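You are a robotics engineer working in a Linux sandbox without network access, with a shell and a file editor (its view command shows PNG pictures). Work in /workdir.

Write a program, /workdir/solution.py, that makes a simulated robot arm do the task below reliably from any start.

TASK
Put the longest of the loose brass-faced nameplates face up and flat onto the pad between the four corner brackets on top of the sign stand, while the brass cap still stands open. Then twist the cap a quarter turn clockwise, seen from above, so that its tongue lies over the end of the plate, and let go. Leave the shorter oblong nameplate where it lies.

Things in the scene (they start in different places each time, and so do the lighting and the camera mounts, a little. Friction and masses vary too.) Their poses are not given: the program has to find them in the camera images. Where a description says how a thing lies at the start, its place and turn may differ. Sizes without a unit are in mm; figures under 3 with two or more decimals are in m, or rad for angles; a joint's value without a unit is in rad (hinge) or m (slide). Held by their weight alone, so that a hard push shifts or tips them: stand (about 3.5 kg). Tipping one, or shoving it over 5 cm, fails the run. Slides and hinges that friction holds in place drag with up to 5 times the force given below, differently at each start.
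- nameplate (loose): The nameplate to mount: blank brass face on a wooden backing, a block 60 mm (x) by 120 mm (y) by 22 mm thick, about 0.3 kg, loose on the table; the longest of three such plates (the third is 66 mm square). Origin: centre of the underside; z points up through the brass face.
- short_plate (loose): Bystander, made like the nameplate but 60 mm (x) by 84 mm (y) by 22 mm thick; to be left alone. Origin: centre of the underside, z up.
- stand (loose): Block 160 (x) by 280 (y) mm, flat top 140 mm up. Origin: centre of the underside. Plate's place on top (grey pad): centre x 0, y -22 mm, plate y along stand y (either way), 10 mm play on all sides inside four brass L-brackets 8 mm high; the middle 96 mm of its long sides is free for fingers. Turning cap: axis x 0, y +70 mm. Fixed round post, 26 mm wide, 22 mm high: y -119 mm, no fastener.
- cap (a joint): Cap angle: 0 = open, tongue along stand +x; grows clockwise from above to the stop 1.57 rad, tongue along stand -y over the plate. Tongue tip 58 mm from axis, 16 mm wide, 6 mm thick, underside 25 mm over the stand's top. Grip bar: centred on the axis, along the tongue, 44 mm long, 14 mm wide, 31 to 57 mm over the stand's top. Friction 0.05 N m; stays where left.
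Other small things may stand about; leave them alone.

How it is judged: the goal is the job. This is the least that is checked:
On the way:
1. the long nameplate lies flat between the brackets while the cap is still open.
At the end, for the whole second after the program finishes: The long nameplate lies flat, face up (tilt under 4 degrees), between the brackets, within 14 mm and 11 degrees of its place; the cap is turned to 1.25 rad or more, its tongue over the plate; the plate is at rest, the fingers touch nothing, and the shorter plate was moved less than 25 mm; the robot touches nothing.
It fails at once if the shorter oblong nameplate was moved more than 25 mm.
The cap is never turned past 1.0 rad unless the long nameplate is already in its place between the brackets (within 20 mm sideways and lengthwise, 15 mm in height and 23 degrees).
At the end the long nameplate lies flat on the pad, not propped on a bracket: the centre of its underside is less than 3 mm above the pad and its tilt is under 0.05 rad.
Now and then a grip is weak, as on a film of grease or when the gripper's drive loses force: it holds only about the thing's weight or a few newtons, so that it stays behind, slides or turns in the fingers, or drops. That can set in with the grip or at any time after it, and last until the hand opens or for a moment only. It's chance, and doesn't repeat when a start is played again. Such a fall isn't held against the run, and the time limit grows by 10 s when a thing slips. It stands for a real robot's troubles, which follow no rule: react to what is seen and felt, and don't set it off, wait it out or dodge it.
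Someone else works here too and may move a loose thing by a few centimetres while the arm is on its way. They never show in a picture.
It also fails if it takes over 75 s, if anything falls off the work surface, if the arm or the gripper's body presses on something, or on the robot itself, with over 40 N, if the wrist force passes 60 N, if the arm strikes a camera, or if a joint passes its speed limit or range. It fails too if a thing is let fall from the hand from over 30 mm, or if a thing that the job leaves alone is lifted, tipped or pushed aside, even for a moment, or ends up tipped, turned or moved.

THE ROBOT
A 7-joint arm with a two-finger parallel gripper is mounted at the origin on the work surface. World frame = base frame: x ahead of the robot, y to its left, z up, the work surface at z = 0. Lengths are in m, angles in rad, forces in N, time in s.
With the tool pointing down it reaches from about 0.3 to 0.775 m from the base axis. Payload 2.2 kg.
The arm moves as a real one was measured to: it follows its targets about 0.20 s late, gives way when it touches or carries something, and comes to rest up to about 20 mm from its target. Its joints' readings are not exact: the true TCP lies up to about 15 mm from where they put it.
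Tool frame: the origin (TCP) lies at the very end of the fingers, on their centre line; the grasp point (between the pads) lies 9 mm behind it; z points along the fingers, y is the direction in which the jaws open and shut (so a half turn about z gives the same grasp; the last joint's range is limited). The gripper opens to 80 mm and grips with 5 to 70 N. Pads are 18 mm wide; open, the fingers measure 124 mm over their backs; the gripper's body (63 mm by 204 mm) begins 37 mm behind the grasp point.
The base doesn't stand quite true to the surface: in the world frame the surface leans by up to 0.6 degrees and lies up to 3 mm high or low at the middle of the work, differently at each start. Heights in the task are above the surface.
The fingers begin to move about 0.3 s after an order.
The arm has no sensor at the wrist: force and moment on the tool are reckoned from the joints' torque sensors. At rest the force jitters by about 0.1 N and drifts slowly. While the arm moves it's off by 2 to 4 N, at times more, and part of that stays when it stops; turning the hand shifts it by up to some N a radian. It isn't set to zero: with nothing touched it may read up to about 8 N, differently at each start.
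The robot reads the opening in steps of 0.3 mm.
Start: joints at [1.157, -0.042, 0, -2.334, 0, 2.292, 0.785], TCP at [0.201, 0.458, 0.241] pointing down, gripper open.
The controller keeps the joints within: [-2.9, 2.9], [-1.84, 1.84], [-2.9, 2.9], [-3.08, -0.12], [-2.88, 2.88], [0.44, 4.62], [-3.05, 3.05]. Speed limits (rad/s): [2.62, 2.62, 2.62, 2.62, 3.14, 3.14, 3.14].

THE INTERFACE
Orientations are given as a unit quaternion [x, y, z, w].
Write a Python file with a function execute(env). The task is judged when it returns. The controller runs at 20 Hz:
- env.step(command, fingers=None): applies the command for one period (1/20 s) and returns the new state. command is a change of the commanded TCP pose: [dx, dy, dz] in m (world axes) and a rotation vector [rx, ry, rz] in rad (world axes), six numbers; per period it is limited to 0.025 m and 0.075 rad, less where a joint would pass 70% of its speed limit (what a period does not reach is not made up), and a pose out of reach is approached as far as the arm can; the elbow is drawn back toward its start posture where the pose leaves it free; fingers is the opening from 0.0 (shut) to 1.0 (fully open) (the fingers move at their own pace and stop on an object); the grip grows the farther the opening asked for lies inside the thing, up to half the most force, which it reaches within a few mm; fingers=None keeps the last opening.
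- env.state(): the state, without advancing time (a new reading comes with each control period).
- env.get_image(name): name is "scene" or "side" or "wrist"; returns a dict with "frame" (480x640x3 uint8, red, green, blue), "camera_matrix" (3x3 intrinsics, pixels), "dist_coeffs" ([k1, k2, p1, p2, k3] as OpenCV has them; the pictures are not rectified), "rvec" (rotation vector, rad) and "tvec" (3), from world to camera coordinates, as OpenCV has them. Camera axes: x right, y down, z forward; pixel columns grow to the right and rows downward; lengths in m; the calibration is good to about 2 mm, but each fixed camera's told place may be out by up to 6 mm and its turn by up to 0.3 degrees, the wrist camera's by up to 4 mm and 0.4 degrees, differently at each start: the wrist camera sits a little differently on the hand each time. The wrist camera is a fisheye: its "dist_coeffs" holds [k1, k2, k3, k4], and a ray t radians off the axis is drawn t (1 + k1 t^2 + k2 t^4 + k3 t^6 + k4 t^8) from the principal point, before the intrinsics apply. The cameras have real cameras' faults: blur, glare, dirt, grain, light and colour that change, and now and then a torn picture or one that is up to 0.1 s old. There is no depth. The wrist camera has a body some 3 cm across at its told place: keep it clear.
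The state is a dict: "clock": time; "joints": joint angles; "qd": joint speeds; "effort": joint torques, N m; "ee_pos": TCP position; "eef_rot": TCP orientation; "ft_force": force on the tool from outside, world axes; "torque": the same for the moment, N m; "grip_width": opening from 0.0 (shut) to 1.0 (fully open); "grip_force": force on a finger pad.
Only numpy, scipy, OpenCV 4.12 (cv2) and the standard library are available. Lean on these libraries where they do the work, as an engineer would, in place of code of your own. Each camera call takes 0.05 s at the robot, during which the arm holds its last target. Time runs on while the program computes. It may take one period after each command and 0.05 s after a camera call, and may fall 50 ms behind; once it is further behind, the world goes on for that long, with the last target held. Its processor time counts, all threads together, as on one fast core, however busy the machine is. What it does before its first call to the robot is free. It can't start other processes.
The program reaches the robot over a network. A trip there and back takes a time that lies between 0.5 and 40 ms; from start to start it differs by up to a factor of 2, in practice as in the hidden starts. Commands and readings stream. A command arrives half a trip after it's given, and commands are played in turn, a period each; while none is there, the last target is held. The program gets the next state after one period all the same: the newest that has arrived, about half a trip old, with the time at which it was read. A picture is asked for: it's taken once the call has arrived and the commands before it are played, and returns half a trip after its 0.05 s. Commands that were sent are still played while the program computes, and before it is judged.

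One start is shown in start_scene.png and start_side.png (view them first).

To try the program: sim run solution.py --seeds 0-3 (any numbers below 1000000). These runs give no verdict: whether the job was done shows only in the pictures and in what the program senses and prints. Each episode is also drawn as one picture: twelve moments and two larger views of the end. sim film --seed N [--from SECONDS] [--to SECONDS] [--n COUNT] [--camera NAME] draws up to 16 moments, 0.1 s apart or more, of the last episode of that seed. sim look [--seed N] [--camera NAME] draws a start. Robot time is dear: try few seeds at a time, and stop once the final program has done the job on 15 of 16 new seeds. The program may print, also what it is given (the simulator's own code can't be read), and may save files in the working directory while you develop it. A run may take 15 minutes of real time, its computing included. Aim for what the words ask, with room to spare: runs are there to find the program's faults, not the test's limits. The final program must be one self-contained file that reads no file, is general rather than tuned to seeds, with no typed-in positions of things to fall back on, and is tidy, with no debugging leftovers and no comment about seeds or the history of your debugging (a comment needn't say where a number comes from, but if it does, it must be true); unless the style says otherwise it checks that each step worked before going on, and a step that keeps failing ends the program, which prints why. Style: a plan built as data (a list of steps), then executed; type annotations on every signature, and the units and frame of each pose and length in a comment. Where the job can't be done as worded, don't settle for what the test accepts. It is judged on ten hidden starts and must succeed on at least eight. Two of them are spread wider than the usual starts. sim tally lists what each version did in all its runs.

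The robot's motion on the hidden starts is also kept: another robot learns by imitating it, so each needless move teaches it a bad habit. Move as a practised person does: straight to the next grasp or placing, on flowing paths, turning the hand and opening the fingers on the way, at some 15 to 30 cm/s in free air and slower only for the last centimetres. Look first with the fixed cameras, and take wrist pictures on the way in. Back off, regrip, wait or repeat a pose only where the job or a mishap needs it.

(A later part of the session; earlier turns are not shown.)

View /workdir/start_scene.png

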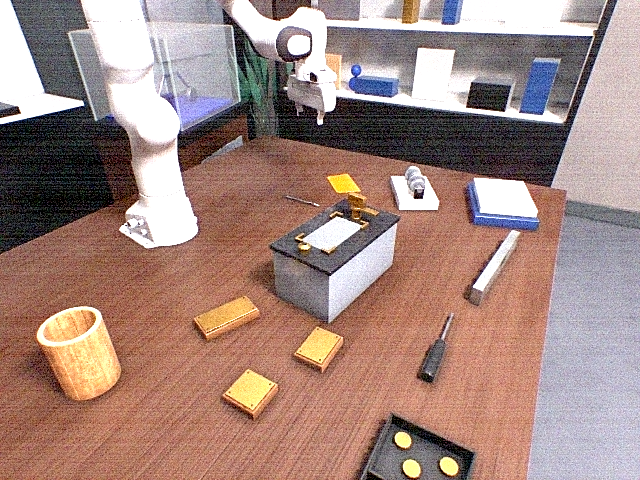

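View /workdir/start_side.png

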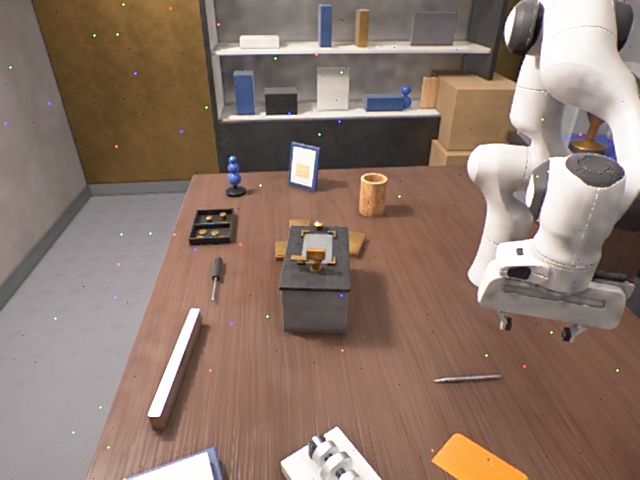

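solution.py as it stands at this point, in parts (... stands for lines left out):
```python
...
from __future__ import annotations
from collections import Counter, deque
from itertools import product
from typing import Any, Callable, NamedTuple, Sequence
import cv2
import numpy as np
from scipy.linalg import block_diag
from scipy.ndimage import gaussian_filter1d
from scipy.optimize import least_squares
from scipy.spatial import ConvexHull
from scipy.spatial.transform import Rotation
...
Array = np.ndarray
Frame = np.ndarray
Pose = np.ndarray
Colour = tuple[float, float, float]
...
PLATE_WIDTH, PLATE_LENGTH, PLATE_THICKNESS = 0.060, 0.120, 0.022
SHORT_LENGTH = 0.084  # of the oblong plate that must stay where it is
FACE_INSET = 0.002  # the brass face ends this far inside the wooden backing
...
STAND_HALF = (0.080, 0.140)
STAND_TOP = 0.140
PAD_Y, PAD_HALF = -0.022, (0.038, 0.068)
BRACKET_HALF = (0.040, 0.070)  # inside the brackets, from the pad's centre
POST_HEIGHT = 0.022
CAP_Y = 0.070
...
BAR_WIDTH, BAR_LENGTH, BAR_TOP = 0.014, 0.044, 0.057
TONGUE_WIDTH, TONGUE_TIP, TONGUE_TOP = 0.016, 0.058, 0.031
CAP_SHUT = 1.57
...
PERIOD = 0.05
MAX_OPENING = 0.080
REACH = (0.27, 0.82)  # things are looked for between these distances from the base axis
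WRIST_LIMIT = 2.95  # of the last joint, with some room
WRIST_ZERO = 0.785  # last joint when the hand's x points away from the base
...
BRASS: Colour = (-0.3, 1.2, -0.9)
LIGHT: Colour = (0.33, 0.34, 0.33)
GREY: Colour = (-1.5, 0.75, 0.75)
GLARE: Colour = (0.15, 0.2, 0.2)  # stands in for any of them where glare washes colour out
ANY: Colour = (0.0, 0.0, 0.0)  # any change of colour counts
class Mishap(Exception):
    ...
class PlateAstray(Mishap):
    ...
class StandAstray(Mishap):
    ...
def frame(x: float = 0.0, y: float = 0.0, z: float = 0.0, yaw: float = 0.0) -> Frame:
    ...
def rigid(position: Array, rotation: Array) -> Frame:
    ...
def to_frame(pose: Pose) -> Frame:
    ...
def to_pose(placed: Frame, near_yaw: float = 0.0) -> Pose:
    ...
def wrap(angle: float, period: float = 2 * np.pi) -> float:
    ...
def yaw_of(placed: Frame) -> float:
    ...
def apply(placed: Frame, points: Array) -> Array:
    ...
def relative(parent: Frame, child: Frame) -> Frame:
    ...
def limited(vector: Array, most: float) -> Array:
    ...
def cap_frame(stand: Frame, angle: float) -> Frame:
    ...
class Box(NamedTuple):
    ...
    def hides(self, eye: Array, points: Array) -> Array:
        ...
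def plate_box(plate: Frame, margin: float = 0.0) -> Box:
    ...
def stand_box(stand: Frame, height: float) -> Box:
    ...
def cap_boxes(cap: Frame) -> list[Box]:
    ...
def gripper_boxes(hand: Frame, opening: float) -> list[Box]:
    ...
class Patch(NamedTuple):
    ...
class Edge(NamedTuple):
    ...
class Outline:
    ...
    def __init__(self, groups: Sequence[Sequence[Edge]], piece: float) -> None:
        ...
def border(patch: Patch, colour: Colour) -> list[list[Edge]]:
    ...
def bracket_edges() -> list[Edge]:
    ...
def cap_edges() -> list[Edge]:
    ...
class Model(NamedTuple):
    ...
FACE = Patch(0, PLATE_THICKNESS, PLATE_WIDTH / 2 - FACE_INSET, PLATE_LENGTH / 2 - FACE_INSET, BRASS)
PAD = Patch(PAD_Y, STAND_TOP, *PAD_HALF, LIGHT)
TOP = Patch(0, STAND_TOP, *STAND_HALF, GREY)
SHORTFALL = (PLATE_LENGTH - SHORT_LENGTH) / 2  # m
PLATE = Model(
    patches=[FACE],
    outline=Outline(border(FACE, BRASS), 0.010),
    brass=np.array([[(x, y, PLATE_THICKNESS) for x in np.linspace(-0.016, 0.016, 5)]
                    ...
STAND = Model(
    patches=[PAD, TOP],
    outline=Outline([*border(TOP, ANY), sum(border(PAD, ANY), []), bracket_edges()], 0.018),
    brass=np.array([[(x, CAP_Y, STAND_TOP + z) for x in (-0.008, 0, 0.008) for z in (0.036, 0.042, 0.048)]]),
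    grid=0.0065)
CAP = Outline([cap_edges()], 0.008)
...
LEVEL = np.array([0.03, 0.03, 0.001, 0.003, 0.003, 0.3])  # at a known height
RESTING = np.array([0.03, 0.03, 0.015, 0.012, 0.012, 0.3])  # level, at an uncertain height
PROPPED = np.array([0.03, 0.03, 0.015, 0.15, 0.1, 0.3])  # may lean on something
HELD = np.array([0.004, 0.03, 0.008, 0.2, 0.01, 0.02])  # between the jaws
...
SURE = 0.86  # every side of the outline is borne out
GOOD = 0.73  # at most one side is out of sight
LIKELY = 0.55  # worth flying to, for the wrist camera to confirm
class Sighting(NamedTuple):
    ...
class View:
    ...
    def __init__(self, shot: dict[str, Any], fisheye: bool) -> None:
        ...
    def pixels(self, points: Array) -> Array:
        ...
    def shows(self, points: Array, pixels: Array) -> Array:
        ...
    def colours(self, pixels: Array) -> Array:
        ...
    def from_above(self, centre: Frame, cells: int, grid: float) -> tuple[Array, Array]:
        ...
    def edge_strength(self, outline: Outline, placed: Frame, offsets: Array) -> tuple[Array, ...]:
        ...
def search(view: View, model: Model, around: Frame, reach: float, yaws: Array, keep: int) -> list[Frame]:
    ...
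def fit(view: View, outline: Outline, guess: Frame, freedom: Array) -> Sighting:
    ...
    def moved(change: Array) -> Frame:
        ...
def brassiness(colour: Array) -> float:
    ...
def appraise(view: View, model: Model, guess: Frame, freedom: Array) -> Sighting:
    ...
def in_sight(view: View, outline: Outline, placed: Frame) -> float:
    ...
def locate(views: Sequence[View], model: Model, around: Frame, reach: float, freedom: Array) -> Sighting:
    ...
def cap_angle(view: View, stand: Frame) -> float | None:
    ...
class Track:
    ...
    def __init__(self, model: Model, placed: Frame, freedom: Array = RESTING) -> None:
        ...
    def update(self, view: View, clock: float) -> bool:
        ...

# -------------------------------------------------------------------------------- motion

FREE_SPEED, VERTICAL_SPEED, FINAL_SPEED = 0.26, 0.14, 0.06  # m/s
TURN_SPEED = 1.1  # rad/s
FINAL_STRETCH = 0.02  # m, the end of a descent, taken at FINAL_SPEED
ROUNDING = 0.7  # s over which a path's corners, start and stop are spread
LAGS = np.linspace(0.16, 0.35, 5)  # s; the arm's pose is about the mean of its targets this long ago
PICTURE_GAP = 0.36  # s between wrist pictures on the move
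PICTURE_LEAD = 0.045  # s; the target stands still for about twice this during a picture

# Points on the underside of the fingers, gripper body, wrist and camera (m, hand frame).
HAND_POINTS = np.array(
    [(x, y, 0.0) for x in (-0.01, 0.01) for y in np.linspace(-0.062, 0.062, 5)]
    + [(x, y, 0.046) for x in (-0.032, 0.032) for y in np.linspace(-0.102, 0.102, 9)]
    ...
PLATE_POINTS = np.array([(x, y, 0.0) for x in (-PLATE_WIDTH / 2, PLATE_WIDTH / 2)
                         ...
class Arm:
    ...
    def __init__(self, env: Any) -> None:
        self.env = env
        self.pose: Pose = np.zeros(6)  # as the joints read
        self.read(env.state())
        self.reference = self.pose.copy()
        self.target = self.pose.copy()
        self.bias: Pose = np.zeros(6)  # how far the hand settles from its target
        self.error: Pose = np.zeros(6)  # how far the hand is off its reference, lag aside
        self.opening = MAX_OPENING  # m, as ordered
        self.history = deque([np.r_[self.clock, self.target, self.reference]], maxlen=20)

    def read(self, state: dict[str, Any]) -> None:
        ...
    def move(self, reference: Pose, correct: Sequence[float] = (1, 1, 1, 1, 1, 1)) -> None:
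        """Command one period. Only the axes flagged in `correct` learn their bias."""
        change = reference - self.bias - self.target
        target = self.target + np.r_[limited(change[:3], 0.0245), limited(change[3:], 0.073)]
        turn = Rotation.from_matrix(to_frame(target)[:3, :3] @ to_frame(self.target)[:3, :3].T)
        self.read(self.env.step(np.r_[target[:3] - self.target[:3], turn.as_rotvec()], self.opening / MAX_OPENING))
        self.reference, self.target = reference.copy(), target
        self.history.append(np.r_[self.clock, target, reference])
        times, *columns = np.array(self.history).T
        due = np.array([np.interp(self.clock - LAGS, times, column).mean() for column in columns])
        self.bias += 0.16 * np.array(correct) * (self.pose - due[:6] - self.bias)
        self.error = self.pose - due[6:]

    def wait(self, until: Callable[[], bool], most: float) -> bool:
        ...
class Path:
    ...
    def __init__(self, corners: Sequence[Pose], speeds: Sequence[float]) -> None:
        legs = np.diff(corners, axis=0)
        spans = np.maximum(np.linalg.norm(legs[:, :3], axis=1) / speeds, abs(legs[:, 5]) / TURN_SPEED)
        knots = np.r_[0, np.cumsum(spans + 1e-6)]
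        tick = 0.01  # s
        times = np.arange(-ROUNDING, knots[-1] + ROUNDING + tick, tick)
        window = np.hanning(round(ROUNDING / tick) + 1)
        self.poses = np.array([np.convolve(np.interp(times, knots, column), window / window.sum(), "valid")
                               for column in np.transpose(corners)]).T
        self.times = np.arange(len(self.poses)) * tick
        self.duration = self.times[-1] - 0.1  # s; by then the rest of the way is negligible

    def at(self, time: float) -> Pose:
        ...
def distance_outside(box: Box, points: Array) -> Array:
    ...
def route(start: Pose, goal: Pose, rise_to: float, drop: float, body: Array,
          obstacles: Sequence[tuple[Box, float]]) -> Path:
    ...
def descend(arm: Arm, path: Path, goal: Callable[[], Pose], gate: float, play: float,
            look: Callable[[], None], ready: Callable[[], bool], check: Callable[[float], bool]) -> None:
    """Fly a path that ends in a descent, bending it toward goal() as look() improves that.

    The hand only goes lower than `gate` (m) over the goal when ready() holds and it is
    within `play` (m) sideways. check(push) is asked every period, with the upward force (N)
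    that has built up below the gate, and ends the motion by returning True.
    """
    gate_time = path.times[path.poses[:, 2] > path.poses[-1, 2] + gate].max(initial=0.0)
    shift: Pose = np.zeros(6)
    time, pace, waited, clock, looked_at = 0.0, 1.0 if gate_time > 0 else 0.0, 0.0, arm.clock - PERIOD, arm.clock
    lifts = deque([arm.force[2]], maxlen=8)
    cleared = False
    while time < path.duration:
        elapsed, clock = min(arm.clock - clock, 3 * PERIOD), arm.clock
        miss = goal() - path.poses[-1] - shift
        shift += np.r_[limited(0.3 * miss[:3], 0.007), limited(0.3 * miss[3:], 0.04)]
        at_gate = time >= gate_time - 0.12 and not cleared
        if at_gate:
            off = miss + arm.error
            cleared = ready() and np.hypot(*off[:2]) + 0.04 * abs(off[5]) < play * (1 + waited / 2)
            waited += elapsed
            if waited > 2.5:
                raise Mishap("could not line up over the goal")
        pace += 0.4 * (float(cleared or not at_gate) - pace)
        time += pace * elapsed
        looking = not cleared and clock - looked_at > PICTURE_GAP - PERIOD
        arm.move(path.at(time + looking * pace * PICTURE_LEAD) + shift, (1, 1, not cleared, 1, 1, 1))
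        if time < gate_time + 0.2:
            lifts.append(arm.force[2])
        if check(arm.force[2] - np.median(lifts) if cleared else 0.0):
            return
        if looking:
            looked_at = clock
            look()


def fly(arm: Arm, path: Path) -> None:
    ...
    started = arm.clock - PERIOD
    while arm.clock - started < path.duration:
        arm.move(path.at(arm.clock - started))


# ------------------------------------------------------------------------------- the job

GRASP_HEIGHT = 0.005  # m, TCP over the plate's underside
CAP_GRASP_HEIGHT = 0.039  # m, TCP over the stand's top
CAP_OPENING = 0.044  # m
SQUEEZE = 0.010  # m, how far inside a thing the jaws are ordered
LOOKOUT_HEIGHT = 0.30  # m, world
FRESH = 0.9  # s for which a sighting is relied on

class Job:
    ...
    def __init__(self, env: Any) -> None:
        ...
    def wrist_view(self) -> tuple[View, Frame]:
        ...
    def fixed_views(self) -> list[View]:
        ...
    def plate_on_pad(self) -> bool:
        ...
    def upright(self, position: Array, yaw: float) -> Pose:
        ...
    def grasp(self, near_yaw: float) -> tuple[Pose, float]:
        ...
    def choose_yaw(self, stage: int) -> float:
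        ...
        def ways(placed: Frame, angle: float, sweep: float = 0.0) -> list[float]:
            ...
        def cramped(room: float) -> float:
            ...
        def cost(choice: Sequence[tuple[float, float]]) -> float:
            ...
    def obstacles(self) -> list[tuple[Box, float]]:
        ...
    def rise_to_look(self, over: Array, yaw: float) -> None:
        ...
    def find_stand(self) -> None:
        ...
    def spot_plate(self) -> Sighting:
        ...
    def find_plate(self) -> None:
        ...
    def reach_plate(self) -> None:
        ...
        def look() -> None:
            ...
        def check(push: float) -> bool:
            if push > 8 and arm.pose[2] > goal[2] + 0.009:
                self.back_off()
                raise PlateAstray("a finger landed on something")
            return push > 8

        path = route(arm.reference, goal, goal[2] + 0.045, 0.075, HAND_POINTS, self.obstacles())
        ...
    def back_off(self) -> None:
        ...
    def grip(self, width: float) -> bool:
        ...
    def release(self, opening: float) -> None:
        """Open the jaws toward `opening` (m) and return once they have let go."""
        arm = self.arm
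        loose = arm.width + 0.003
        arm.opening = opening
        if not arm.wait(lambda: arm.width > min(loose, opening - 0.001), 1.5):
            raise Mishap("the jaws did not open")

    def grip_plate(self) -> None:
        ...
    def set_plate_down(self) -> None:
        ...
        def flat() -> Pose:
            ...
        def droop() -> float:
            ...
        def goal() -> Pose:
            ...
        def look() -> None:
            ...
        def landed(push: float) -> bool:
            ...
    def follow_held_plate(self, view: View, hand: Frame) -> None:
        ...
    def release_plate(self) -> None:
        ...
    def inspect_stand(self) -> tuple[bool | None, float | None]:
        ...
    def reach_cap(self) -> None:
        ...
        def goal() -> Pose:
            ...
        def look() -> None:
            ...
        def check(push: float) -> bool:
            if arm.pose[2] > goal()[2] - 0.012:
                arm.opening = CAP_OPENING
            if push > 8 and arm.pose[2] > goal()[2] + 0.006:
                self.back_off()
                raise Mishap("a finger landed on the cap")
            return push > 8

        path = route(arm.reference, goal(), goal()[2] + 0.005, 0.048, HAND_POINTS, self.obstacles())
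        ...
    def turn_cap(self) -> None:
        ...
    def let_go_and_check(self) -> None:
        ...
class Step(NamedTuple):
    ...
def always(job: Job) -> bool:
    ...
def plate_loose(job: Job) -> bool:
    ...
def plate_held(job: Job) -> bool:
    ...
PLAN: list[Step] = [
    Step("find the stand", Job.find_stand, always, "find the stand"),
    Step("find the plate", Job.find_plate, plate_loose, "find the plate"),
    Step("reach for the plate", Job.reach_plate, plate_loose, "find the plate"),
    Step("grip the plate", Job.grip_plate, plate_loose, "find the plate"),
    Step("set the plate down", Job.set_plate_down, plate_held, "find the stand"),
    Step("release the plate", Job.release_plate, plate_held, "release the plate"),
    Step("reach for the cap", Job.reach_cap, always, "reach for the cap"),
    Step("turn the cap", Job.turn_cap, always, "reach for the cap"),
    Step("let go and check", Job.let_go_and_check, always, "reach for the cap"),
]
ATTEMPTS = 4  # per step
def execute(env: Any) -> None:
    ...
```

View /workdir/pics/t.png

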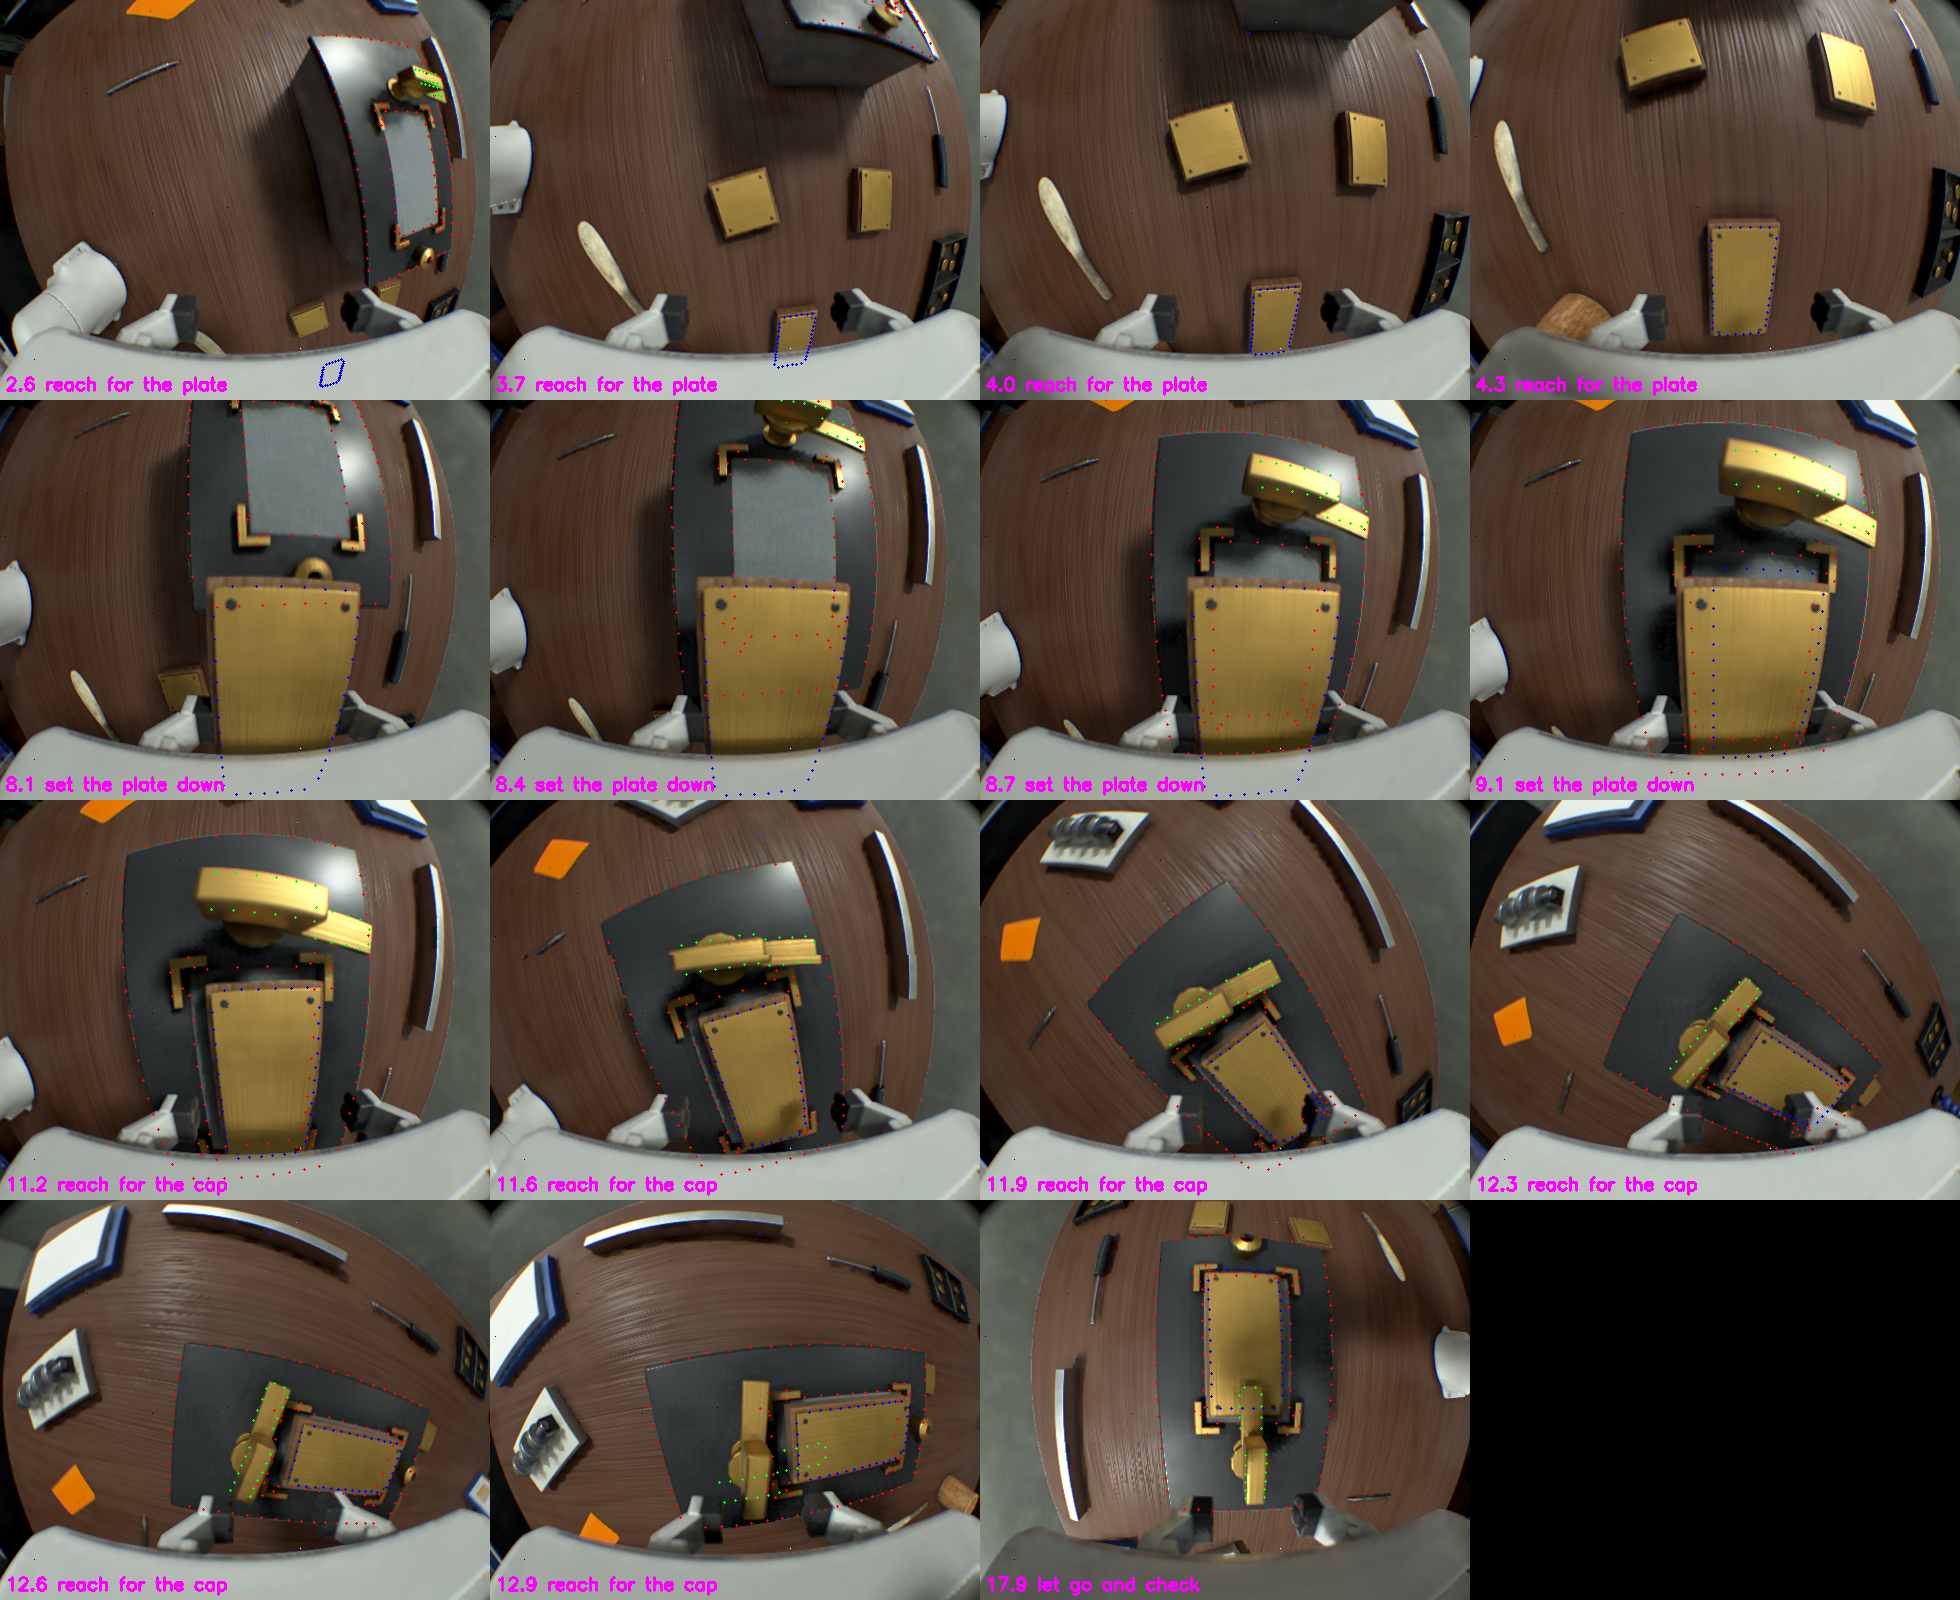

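```bash
cd /workdir; cat > dev/id.py <<'E'
import sys,pickle,numpy as np,glob
sys.path.insert(0,'.')
from solution import *
np.set_printoptions(precision=2,suppress=True,linewidth=220)
DH=[(0,.333,0),(0,0,-1),(0,.316,1),(.0825,0,1),(-.0825,.384,-1),(0,0,1),(.088,0,1)]
def jac(q,p):
    T=np.eye(4);c=[]
    for (a,d,al),th in zip(DH,q):
        T=T@rigid([a,0,0],Rotation.from_rotvec([al*np.pi/2,0,0]).as_matrix())@frame(0,0,d,th)
        c.append(np.r_[np.cross(T[:3,2],p-T[:3,3]),T[:3,2]])
    return np.array(c).T,T
def load(f):
    D=pickle.load(open(f,'rb'));log=D[0]
    if 'fly' in f:
        S=[s for c,s in log];C=np.array([np.r_[c[:3],0,0,c[3]] for c,s in log]);ok=np.ones(len(S),bool)
    else:
        S=[l[1] for l in log];C=np.array([l[3] for l in log]);ok=np.array([l[0].startswith(('reach','set')) for l in log])
        F=np.array([s['ft_force'] for s in S]);ok&=np.linalg.norm(F-F[0],axis=1)<7
    t=np.array([s['clock'] for s in S]);Q=np.array([s['joints'] for s in S])
    X=np.array([to_pose(rigid(s['ee_pos'],Rotation.from_quat(s['eef_rot']).as_matrix()*(1,-1,-1)),c[5]) for s,c in zip(S,C)])
    J=np.array([jac(q,x[:3])[0] for q,x in zip(Q,X)])
    held=np.array([0 if 'fly' in f else l[0].startswith('set') for l in log])
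    return t,C,X,Q,J,ok,held,np.array([s['qd'] for s in S])
if __name__=='__main__':
  for f in sorted(glob.glob('data/fly*'))+sorted(glob.glob('data/run*'))[:8]:
    t,C,X,Q,J,ok,held,QD=load(f);W=np.array([1,1,1,.2,.2])*1e3
    def due(l): return np.array([np.mean([np.interp(t-a,t,c) for a in l],0) for c in C.T]).T
    r=(X-due(LAGS))[:,:5];v=(due(LAGS-.02)-due(LAGS+.02))[:,:5]/.04
    for w in (.001,.004):
      s=np.zeros_like(Q)
      for i in range(1,len(Q)): s[i]=np.clip(s[i-1]+(Q[i]-Q[i-1])/w,-1,1)
      for name,M in (('diag',J),('hyb',np.array([j@np.linalg.inv(np.diag([40,30,50,25,35,25,10.])+j.T@np.diag([750,750,750,15,15,15.])@j) for j in J]))):
        M=M[:,:5,:6]
        A=np.concatenate([M*s[:,None,:6],v[:,:,None],M*QD[:,None,:6],M,np.einsum('nij,nj->ni',M,J[:,2,:6]*held[:,None])[...,None]],2)*W[:,None]
        x=np.linalg.lstsq(A[ok].reshape(-1,A.shape[2]),(r*W)[ok].ravel(),rcond=1e-4)[0]
        print(f[5:-4],w,name,(r*W)[ok].std(0),(r*W-A@x)[ok].std(0),x[:6]*(1e3 if name=='diag' else 1),x[6:13],x[13:]*(1e3 if name=='diag' else 1))
E
python3 dev/id.py
```

```text
fly_0 0.001 diag [3.98 4.36 2.08 2.13 2.48] [2.68 1.99 2.08 1.26 1.68] [ -0.49  -2.18   1.65  -0.76 -10.48  -4.39] [ 0.04 -0.01 -0.06 -0.01 -0.08 -0.01 -0.12] [ 4.3   6.96 -5.29 -6.05 -1.96 -1.3   0.  ]
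fly_0 0.001 hyb [3.98 4.36 2.08 2.13 2.48] [1.57 1.58 1.47 1.34 1.47] [-0.05 -0.85  1.01 -0.37 -0.56 -0.53] [ 0.04 -4.35 -8.58 -4.4  -6.99 -1.87 -0.84] [ 0.24  4.01 -0.7  -3.5  -0.17 -1.16  0.  ]
fly_0 0.004 diag [3.98 4.36 2.08 2.13 2.48] [2.68 1.98 2.1  1.31 1.69] [ -0.29  -2.12   1.91  -0.81 -10.39  -4.43] [ 0.03 -0.01 -0.06 -0.01 -0.07 -0.01 -0.12] [ 3.55  6.98 -4.47 -5.9  -2.35 -1.4   0.  ]
fly_0 0.004 hyb [3.98 4.36 2.08 2.13 2.48] [1.64 1.59 1.53 1.39 1.45] [-0.02 -0.76  1.12 -0.32 -0.57 -0.53] [ 0.04 -4.41 -8.86 -4.42 -7.25 -1.93 -0.85] [ 0.18  3.98 -0.59 -3.48 -0.21 -1.16  0.  ]
fly_11 0.001 diag [7.77 6.7  2.15 2.57 2.31] [7.87 5.17 3.71 2.72 1.16] [ 11.29   1.31  -3.33   0.41 -11.62  -8.73] [ 0.05 -0.05 -0.1  -0.01 -0.09 -0.02 -0.15] [ -1.94 -39.62  28.78 -83.46 -15.87  28.74   0.  ]
fly_11 0.001 hyb [7.77 6.7  2.15 2.57 2.31] [6.99 3.99 4.18 1.71 1.79] [ 2.95 -0.11 -4.97  0.2  -0.8  -0.64] [  0.05 -11.36 -14.63   8.96  -6.46  -4.83  -1.51] [  7.91   5.94   5.73 -12.93   1.35  -3.82   0.  ]
fly_11 0.004 diag [7.77 6.7  2.15 2.57 2.31] [7.83 5.2  3.71 2.65 1.19] [ 11.51   1.82  -2.82   1.7  -12.87  -7.66] [ 0.05 -0.05 -0.11 -0.01 -0.1  -0.01 -0.15] [ -0.97 -39.88  27.78 -83.66 -16.79  28.49   0.  ]
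fly_11 0.004 hyb [7.77 6.7  2.15 2.57 2.31] [6.93 4.   4.19 1.75 1.76] [ 3.22 -0.05 -4.62  0.41 -0.91 -0.65] [  0.05 -11.44 -14.67   7.47  -7.17  -3.77  -1.54] [  8.1    5.91   5.49 -12.94   1.31  -3.82   0.  ]
fly_3 0.001 diag [5.27 4.73 2.12 2.14 2.3 ] [2.73 2.03 2.1  1.54 1.43] [-2.09 -1.47  0.39 -2.24 -9.32 -6.88] [ 0.04 -0.01 -0.07 -0.01 -0.08 -0.04 -0.12] [ 5.91  7.35 -6.22 -6.27 -0.7  -0.93  0.  ]
fly_3 0.001 hyb [5.27 4.73 2.12 2.14 2.3 ] [1.76 1.69 1.51 1.27 1.37] [-0.41 -0.78  0.85 -0.66 -0.55 -0.66] [ 0.03  4.71 -7.46 -1.73 -4.87 -4.46 -0.44] [ 0.73  3.77 -0.51 -3.66 -0.09 -1.16  0.  ]
fly_3 0.004 diag [5.27 4.73 2.12 2.14 2.3 ] [2.77 2.03 2.21 1.56 1.43] [-1.82 -1.55  0.74 -1.27 -9.   -5.81] [ 0.04 -0.   -0.07 -0.01 -0.08 -0.04 -0.12] [ 5.57  7.42 -5.87 -5.87 -0.65 -1.13  0.  ]
fly_3 0.004 hyb [5.27 4.73 2.12 2.14 2.3 ] [1.99 1.67 1.53 1.33 1.32] [-0.36 -0.61  0.99 -0.56 -0.55 -0.7 ] [ 0.03  4.75 -7.92 -1.9  -5.49 -4.45 -0.35] [ 0.8   3.7  -0.58 -3.53 -0.09 -1.15  0.  ]
run_4289919 0.001 diag [ 7.9  10.9   3.05  3.18  2.37] [3.36 2.6  2.98 2.09 1.87] [  2.38   0.13   2.39  -3.78 -13.92  -9.56] [ 0.04  0.04 -0.04  0.03 -0.03  0.05 -0.04] [ 7.39  6.63 -4.7   3.35  8.98 -8.02 -4.85]
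run_4289919 0.001 hyb [ 7.9  10.9   3.05  3.18  2.37] [2.88 2.25 2.36 1.17 2.33] [-0.28 -0.44  0.63 -1.03 -0.84 -0.73] [ 0.08  3.47 -5.27 -0.98 -4.33  0.58 -2.28] [ 1.77  1.3   0.52 -1.61  0.54 -0.86 -5.2 ]
run_4289919 0.004 diag [ 7.9  10.9   3.05  3.18  2.37] [3.33 2.54 2.93 2.18 1.85] [  2.21  -0.4    2.13  -4.95 -14.43  -8.87] [ 0.04  0.04 -0.04  0.03 -0.03  0.05 -0.04] [ 8.39  6.11 -5.79  3.53  8.92 -7.68 -5.48]
run_4289919 0.004 hyb [ 7.9  10.9   3.05  3.18  2.37] [2.93 2.25 2.4  1.24 2.29] [-0.27 -0.23  0.66 -1.17 -0.9  -0.8 ] [ 0.08  3.76 -5.56 -0.87 -3.94  0.7  -2.01] [ 1.79  1.36  0.5  -1.53  0.53 -0.84 -5.01]
```

```bash
cd /workdir; cat > dev/id2.py <<'E'
import sys;sys.path.insert(0,'dev')
from id import *
from scipy.optimize import nnls
for f in ['data/fly_0.pkl','data/fly_3.pkl']+sorted(glob.glob('data/run*'))[:8]:
    t,C,X,Q,J,ok,held,QD=load(f)
    T=np.r_[t,t[1:]-.0499];CC=np.r_[C,C[:-1]];o=np.argsort(T);T,CC=T[o],CC[o]
    L=np.arange(.05,.55,.05)
    B=np.array([[np.interp(t-a,T,c) for c in CC.T[:3]] for a in L]) # lag, axis, time
    def hp(a): 
        return (a-gaussian_filter1d(a,4,axis=-1))[...,ok]
    A=hp(B).reshape(len(L),-1).T;y=hp(X[:,:3].T).ravel()
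    w=nnls(np.r_[A,np.ones((1,len(L)))],np.r_[y,1])[0];print(f,w,(w*L).sum(),np.std(A@w-y)*1e3)
    for l in (LAGS,np.linspace(.12,.32,5),np.array([.13,.16,.2,.25,.34]),np.array([.15,.18,.22,.27,.36])):
        d=np.array([np.mean([np.interp(t-a,T,c) for a in l],0) for c in CC.T[:3]]);print('  ',l,np.std(hp(d)-hp(X[:,:3].T))*1e3,np.std((d-X[:,:3].T)[:,ok],axis=1)*1e3)
E
python3 dev/id2.py
```

```text
data/fly_0.pkl [0.03 0.   0.12 0.19 0.25 0.17 0.18 0.05 0.   0.  ] 0.2572711125613984 0.7258577608603386
   [0.16 0.21 0.26 0.3  0.35] 0.7433310282619275 [3.99 4.85 1.99]
   [0.12 0.17 0.22 0.27 0.32] 0.949400879987447 [4.32 3.18 2.97]
   [0.13 0.16 0.2  0.25 0.34] 1.112525765894359 [4.43 3.19 3.16]
   [0.15 0.18 0.22 0.27 0.36] 0.9273499950491122 [4.06 3.79 2.42]
data/fly_3.pkl [0.02 0.   0.13 0.2  0.27 0.16 0.19 0.02 0.   0.  ] 0.2539688022306065 0.9326600460623828
   [0.16 0.21 0.26 0.3  0.35] 0.9413540256711529 [5.47 5.36 2.02]
   [0.12 0.17 0.22 0.27 0.32] 1.150130712912463 [4.69 3.7  3.09]
   [0.13 0.16 0.2  0.25 0.34] 1.3404680752720126 [4.65 3.9  3.29]
   [0.15 0.18 0.22 0.27 0.36] 1.1277337093035535 [4.98 4.07 2.51]
data/run_4289919.pkl [0.06 0.09 0.13 0.18 0.22 0.19 0.13 0.   0.   0.  ] 0.2235782676170588 1.2353366784012
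   [0.16 0.21 0.26 0.3  0.35] 1.3292390262742788 [ 7.84 11.45  3.08]
   [0.12 0.17 0.22 0.27 0.32] 1.265876171221767 [7.39 6.79 3.93]
   [0.13 0.16 0.2  0.25 0.34] 1.3975263354063125 [7.34 6.44 4.13]
   [0.15 0.18 0.22 0.27 0.36] 1.3506259717392983 [7.56 8.88 3.35]
```

```bash
cd /workdir; python3 - <<'E'
s=open('solution.py').read()
def rep(a,b):
    global s
    assert s.count(a)==1,(a,s.count(a));s=s.replace(a,b)
rep('''LAGS = np.linspace(0.16, 0.35, 5)  # s; the arm's pose is about the mean of its targets this long ago''','''# s; along each axis of a Pose, the hand is at about the mean of its targets this long ago
LAGS = np.array([0.24, 0.205, 0.255, 0.24, 0.24, 0.24])[:, None] + np.linspace(-0.09, 0.09, 5)''')
rep('''        self.reference, self.target = reference.copy(), target
        self.history.append(np.r_[self.clock, target, reference])
''','''        if self.clock - PERIOD > self.history[-1][0]:
            self.history.append(np.r_[self.clock - PERIOD, self.history[-1][1:]])
        self.reference, self.target = reference.copy(), target
        self.history.append(np.r_[self.clock, target, reference])
''')
rep("maxlen=20)","maxlen=24)")
rep('''np.interp(self.clock - LAGS, times, column).mean() for column in columns])''','''np.interp(self.clock - lags, times, column).mean()
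                        for column, lags in zip(columns, [*LAGS, *LAGS])])''')
rep("self.bias += 0.16 *","self.bias += 0.3 *")
rep("PICTURE_GAP = 0.36","PICTURE_GAP = 0.42")
rep("(1, 1, not cleared, 1, 1, 1))","np.full(6, push < 2.5))")
rep("    cleared = False\n","    cleared, push = False, 0.0\n")
rep('''        if check(arm.force[2] - np.median(lifts) if cleared else 0.0):
''','''        push = arm.force[2] - np.median(lifts) if cleared else 0.0
        if check(push):
''')
rep("GRASP_HEIGHT = 0.005","GRASP_HEIGHT = 0.007")
rep('''        self.times = np.arange(len(self.poses)) * tick
        self.duration = self.times[-1] - 0.1  # s; by then the rest of the way is negligible
''','''        idle = 0.1  # s at either end in which next to no way is made
        self.times = np.arange(len(self.poses)) * tick - idle
        self.duration = self.times[-1] - idle  # s
''')
rep('''                raise PlateAstray("a finger landed on something")
''','''                raise PlateAstray("a finger landed on something")
            if arm.reference[2] < goal[2] + 0.004:
                arm.opening = PLATE_WIDTH - SQUEEZE  # the fingers start to move as the hand arrives
''')
rep('''            if arm.pose[2] > goal()[2] - 0.012:
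                arm.opening = CAP_OPENING
''','''            if arm.pose[2] > goal()[2] + 0.02:
                arm.opening = CAP_OPENING
''')
rep('''                raise Mishap("a finger landed on the cap")
''','''                raise Mishap("a finger landed on the cap")
            if arm.opening == CAP_OPENING and verdicts and arm.reference[2] < goal()[2] + 0.008:
                arm.opening = BAR_WIDTH - SQUEEZE  # the fingers start to move as the hand arrives
''')
rep("loose = arm.width + 0.003","loose = arm.width + 0.001")
open('solution.py','w').write(s)
E
sim run dev/wrap.py --seeds 0-2,4-8
```

```text
seed 0: ran (33.44 s, 2.0 s of it while the program computed)
  peaks (forces smoothed over 0.04 s; joint_speed as a share of its limit): {'wrist_N': 9.18, 'joint_speed': 0.39}
  printed:
    15.5 s, let go and check: the plate is not seen under the tongue
    18.6 s, reach for the cap: the plate is not seen between the brackets
    23.7 s, grip the plate: no firm grip: 50 mm at 0 N
    28.7 s, find the plate: no camera shows the long plate lying face up
    29.8 s, find the plate: no camera shows the long plate lying face up
    30.8 s, find the plate: no camera shows the long plate lying face up
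    31.8 s, find the plate: no camera shows the long plate lying face up
    Giving up: 'find the plate' failed 4 times.
    rel [-324.3  214.8 -119.1] [ -2.8 -11.1  65.9]
    log 4292612 0.0 0.0 0.0 4.7 5.0 8.8 9.2 12.0 14.2 15.5 18.6 19.4 22.3 23.7 28.7 29.8 30.8
seed 1: ran (17.45 s, 0.2 s of it while the program computed)
  peaks (forces smoothed over 0.04 s; joint_speed as a share of its limit): {'wrist_N': 5.82, 'joint_speed': 0.53}
  printed:
    Done at 16.0 s: plate between the brackets, cap at 1.57 rad.
    rel [ 9.2 -2.6 -2.5] [ -1.5  -0.3 179.9]
    log 4355651 0.0 0.0 0.0 4.8 5.1 8.8 9.2 12.4 14.8
seed 2: ran (21.57 s, 0.44 s of it while the program computed)
  peaks (forces smoothed over 0.04 s; joint_speed as a share of its limit): {'wrist_N': 6.18, 'joint_speed': 0.39}; upsets: ['nameplate was moved 19 mm at 3.7 s']
  printed:
    16.1 s, let go and check: the cap is not to be seen
    Done at 20.2 s: plate between the brackets, cap at 1.56 rad.
    rel [ 3.   0.1 -0.2] [-2.7 -3.3  0.1]
    log 4298351 0.0 0.0 0.0 5.0 5.3 9.1 9.5 12.6 14.8 16.1 16.9 18.6 18.9
seed 4: ran (20.2 s, 0.26 s of it while the program computed)
  peaks (forces smoothed over 0.04 s; joint_speed as a share of its limit): {'wrist_N': 20.4, 'joint_speed': 0.51}
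  printed:
    8.4 s, set the plate down: the plate did not meet the pad
    Done at 18.8 s: plate between the brackets, cap at 1.56 rad.
    rel [ 6.5 -2.  -2.7] [  -1.4   -0.6 -179.2]
    log 4175252 0.0 0.0 0.0 4.1 4.4 8.4 9.7 11.8 12.2 15.4 17.6
seed 5: ran (16.67 s, 0.33 s of it while the program computed)
  peaks (forces smoothed over 0.04 s; joint_speed as a share of its limit): {'wrist_N': 6.72, 'joint_speed': 0.51}
  printed:
    Done at 15.3 s: plate between the brackets, cap at 1.56 rad.
    rel [ 3.   1.4 -1.2] [ -1.7  -0.5 179.3]
    log 4476641 0.0 0.0 0.0 4.7 5.0 8.1 8.5 11.8 14.0
seed 6: ran (18.46 s, 0.18 s of it while the program computed)
  peaks (forces smoothed over 0.04 s; joint_speed as a share of its limit): {'wrist_N': 6.27, 'joint_speed': 0.41}
  printed:
    Done at 17.1 s: plate between the brackets, cap at 1.56 rad.
    rel [-3.1 -0.4 -2.1] [-0.2 -0.1  1.1]
    log 4352000 0.0 0.0 0.0 4.9 5.2 9.9 10.3 13.6 15.8
seed 7: stopped at 48.07 s: the program stopped with an error, or used up its computing time (48.07 s, 0.85 s of it while the program computed)
  peaks (forces smoothed over 0.04 s; joint_speed as a share of its limit): {'wrist_N': 13.22, 'joint_speed': 0.52}
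  printed:
    Traceback (most recent call last):
      File "/workdir/dev/wrap.py", line 39, in execute
        pickle.dump((r.log,r.ims,r.ev),open(f'/workdir/data/run_{k}.pkl','wb'))
        ~~~~~~~~~~~^^^^^^^^^^^^^^^^^^^^^^^^^^^^^^^^^^^^^^^^^^^^^^^^^^^^^^^^^^^^
    OSError: [Errno 27] File too large
    7.1 s, reach for the plate: could not line up over the goal
    18.0 s, reach for the cap: the plate is not seen between the brackets
    29.3 s, let go and check: the plate is not seen under the tongue
    32.4 s, reach for the cap: the plate is not seen between the brackets
    37.1 s, let go and check: the plate is not seen under the tongue
    40.2 s, reach for the cap: the plate is not seen between the brackets
    44.9 s, let go and check: the plate is not seen under the tongue
    48.0 s, reach for the cap: the plate is not seen between the brackets
    Giving up: 'reach for the cap' failed 4 times.
    rel [-0.2 -8.5 -6.1] [-1.3 -1.3  3.6]
    log 4386653 0.0 0.0 0.0 7.1 8.8 11.0 11.3 16.4 16.8 18.0 18.0 20.4 20.8 22.8 23.2 25.8 28.1 29.3 32.4 34.0 35.5 35.9 37.1 40.2 41.9 43.3 43.7 44.9
seed 8: ran (18.14 s, 0.53 s of it while the program computed)
  peaks (forces smoothed over 0.04 s; joint_speed as a share of its limit): {'wrist_N': 7.37, 'joint_speed': 0.49}; upsets: ['nameplate was moved 16 mm at 4.0 s']
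  printed:
    Done at 16.8 s: plate between the brackets, cap at 1.56 rad.
    rel [ 5.8 -1.1 -1.3] [  -1.    -0.4 -179.4]
    log 4070681 0.0 0.0 0.0 5.3 5.6 9.5 9.9 13.2 15.5
seed 0 drawn, picture: /workdir/pics/film_52_0.png
seed 1 drawn, picture: /workdir/pics/film_52_1.png
seed 2 drawn, picture: /workdir/pics/film_52_2.png
seed 4 drawn, picture: /workdir/pics/film_52_4.png
seed 5 drawn, picture: /workdir/pics/film_52_5.png
seed 6 drawn, picture: /workdir/pics/film_52_6.png
seed 7 drawn, picture: /workdir/pics/film_52_7.png
seed 8 drawn, picture: /workdir/pics/film_52_8.png
8 run
```

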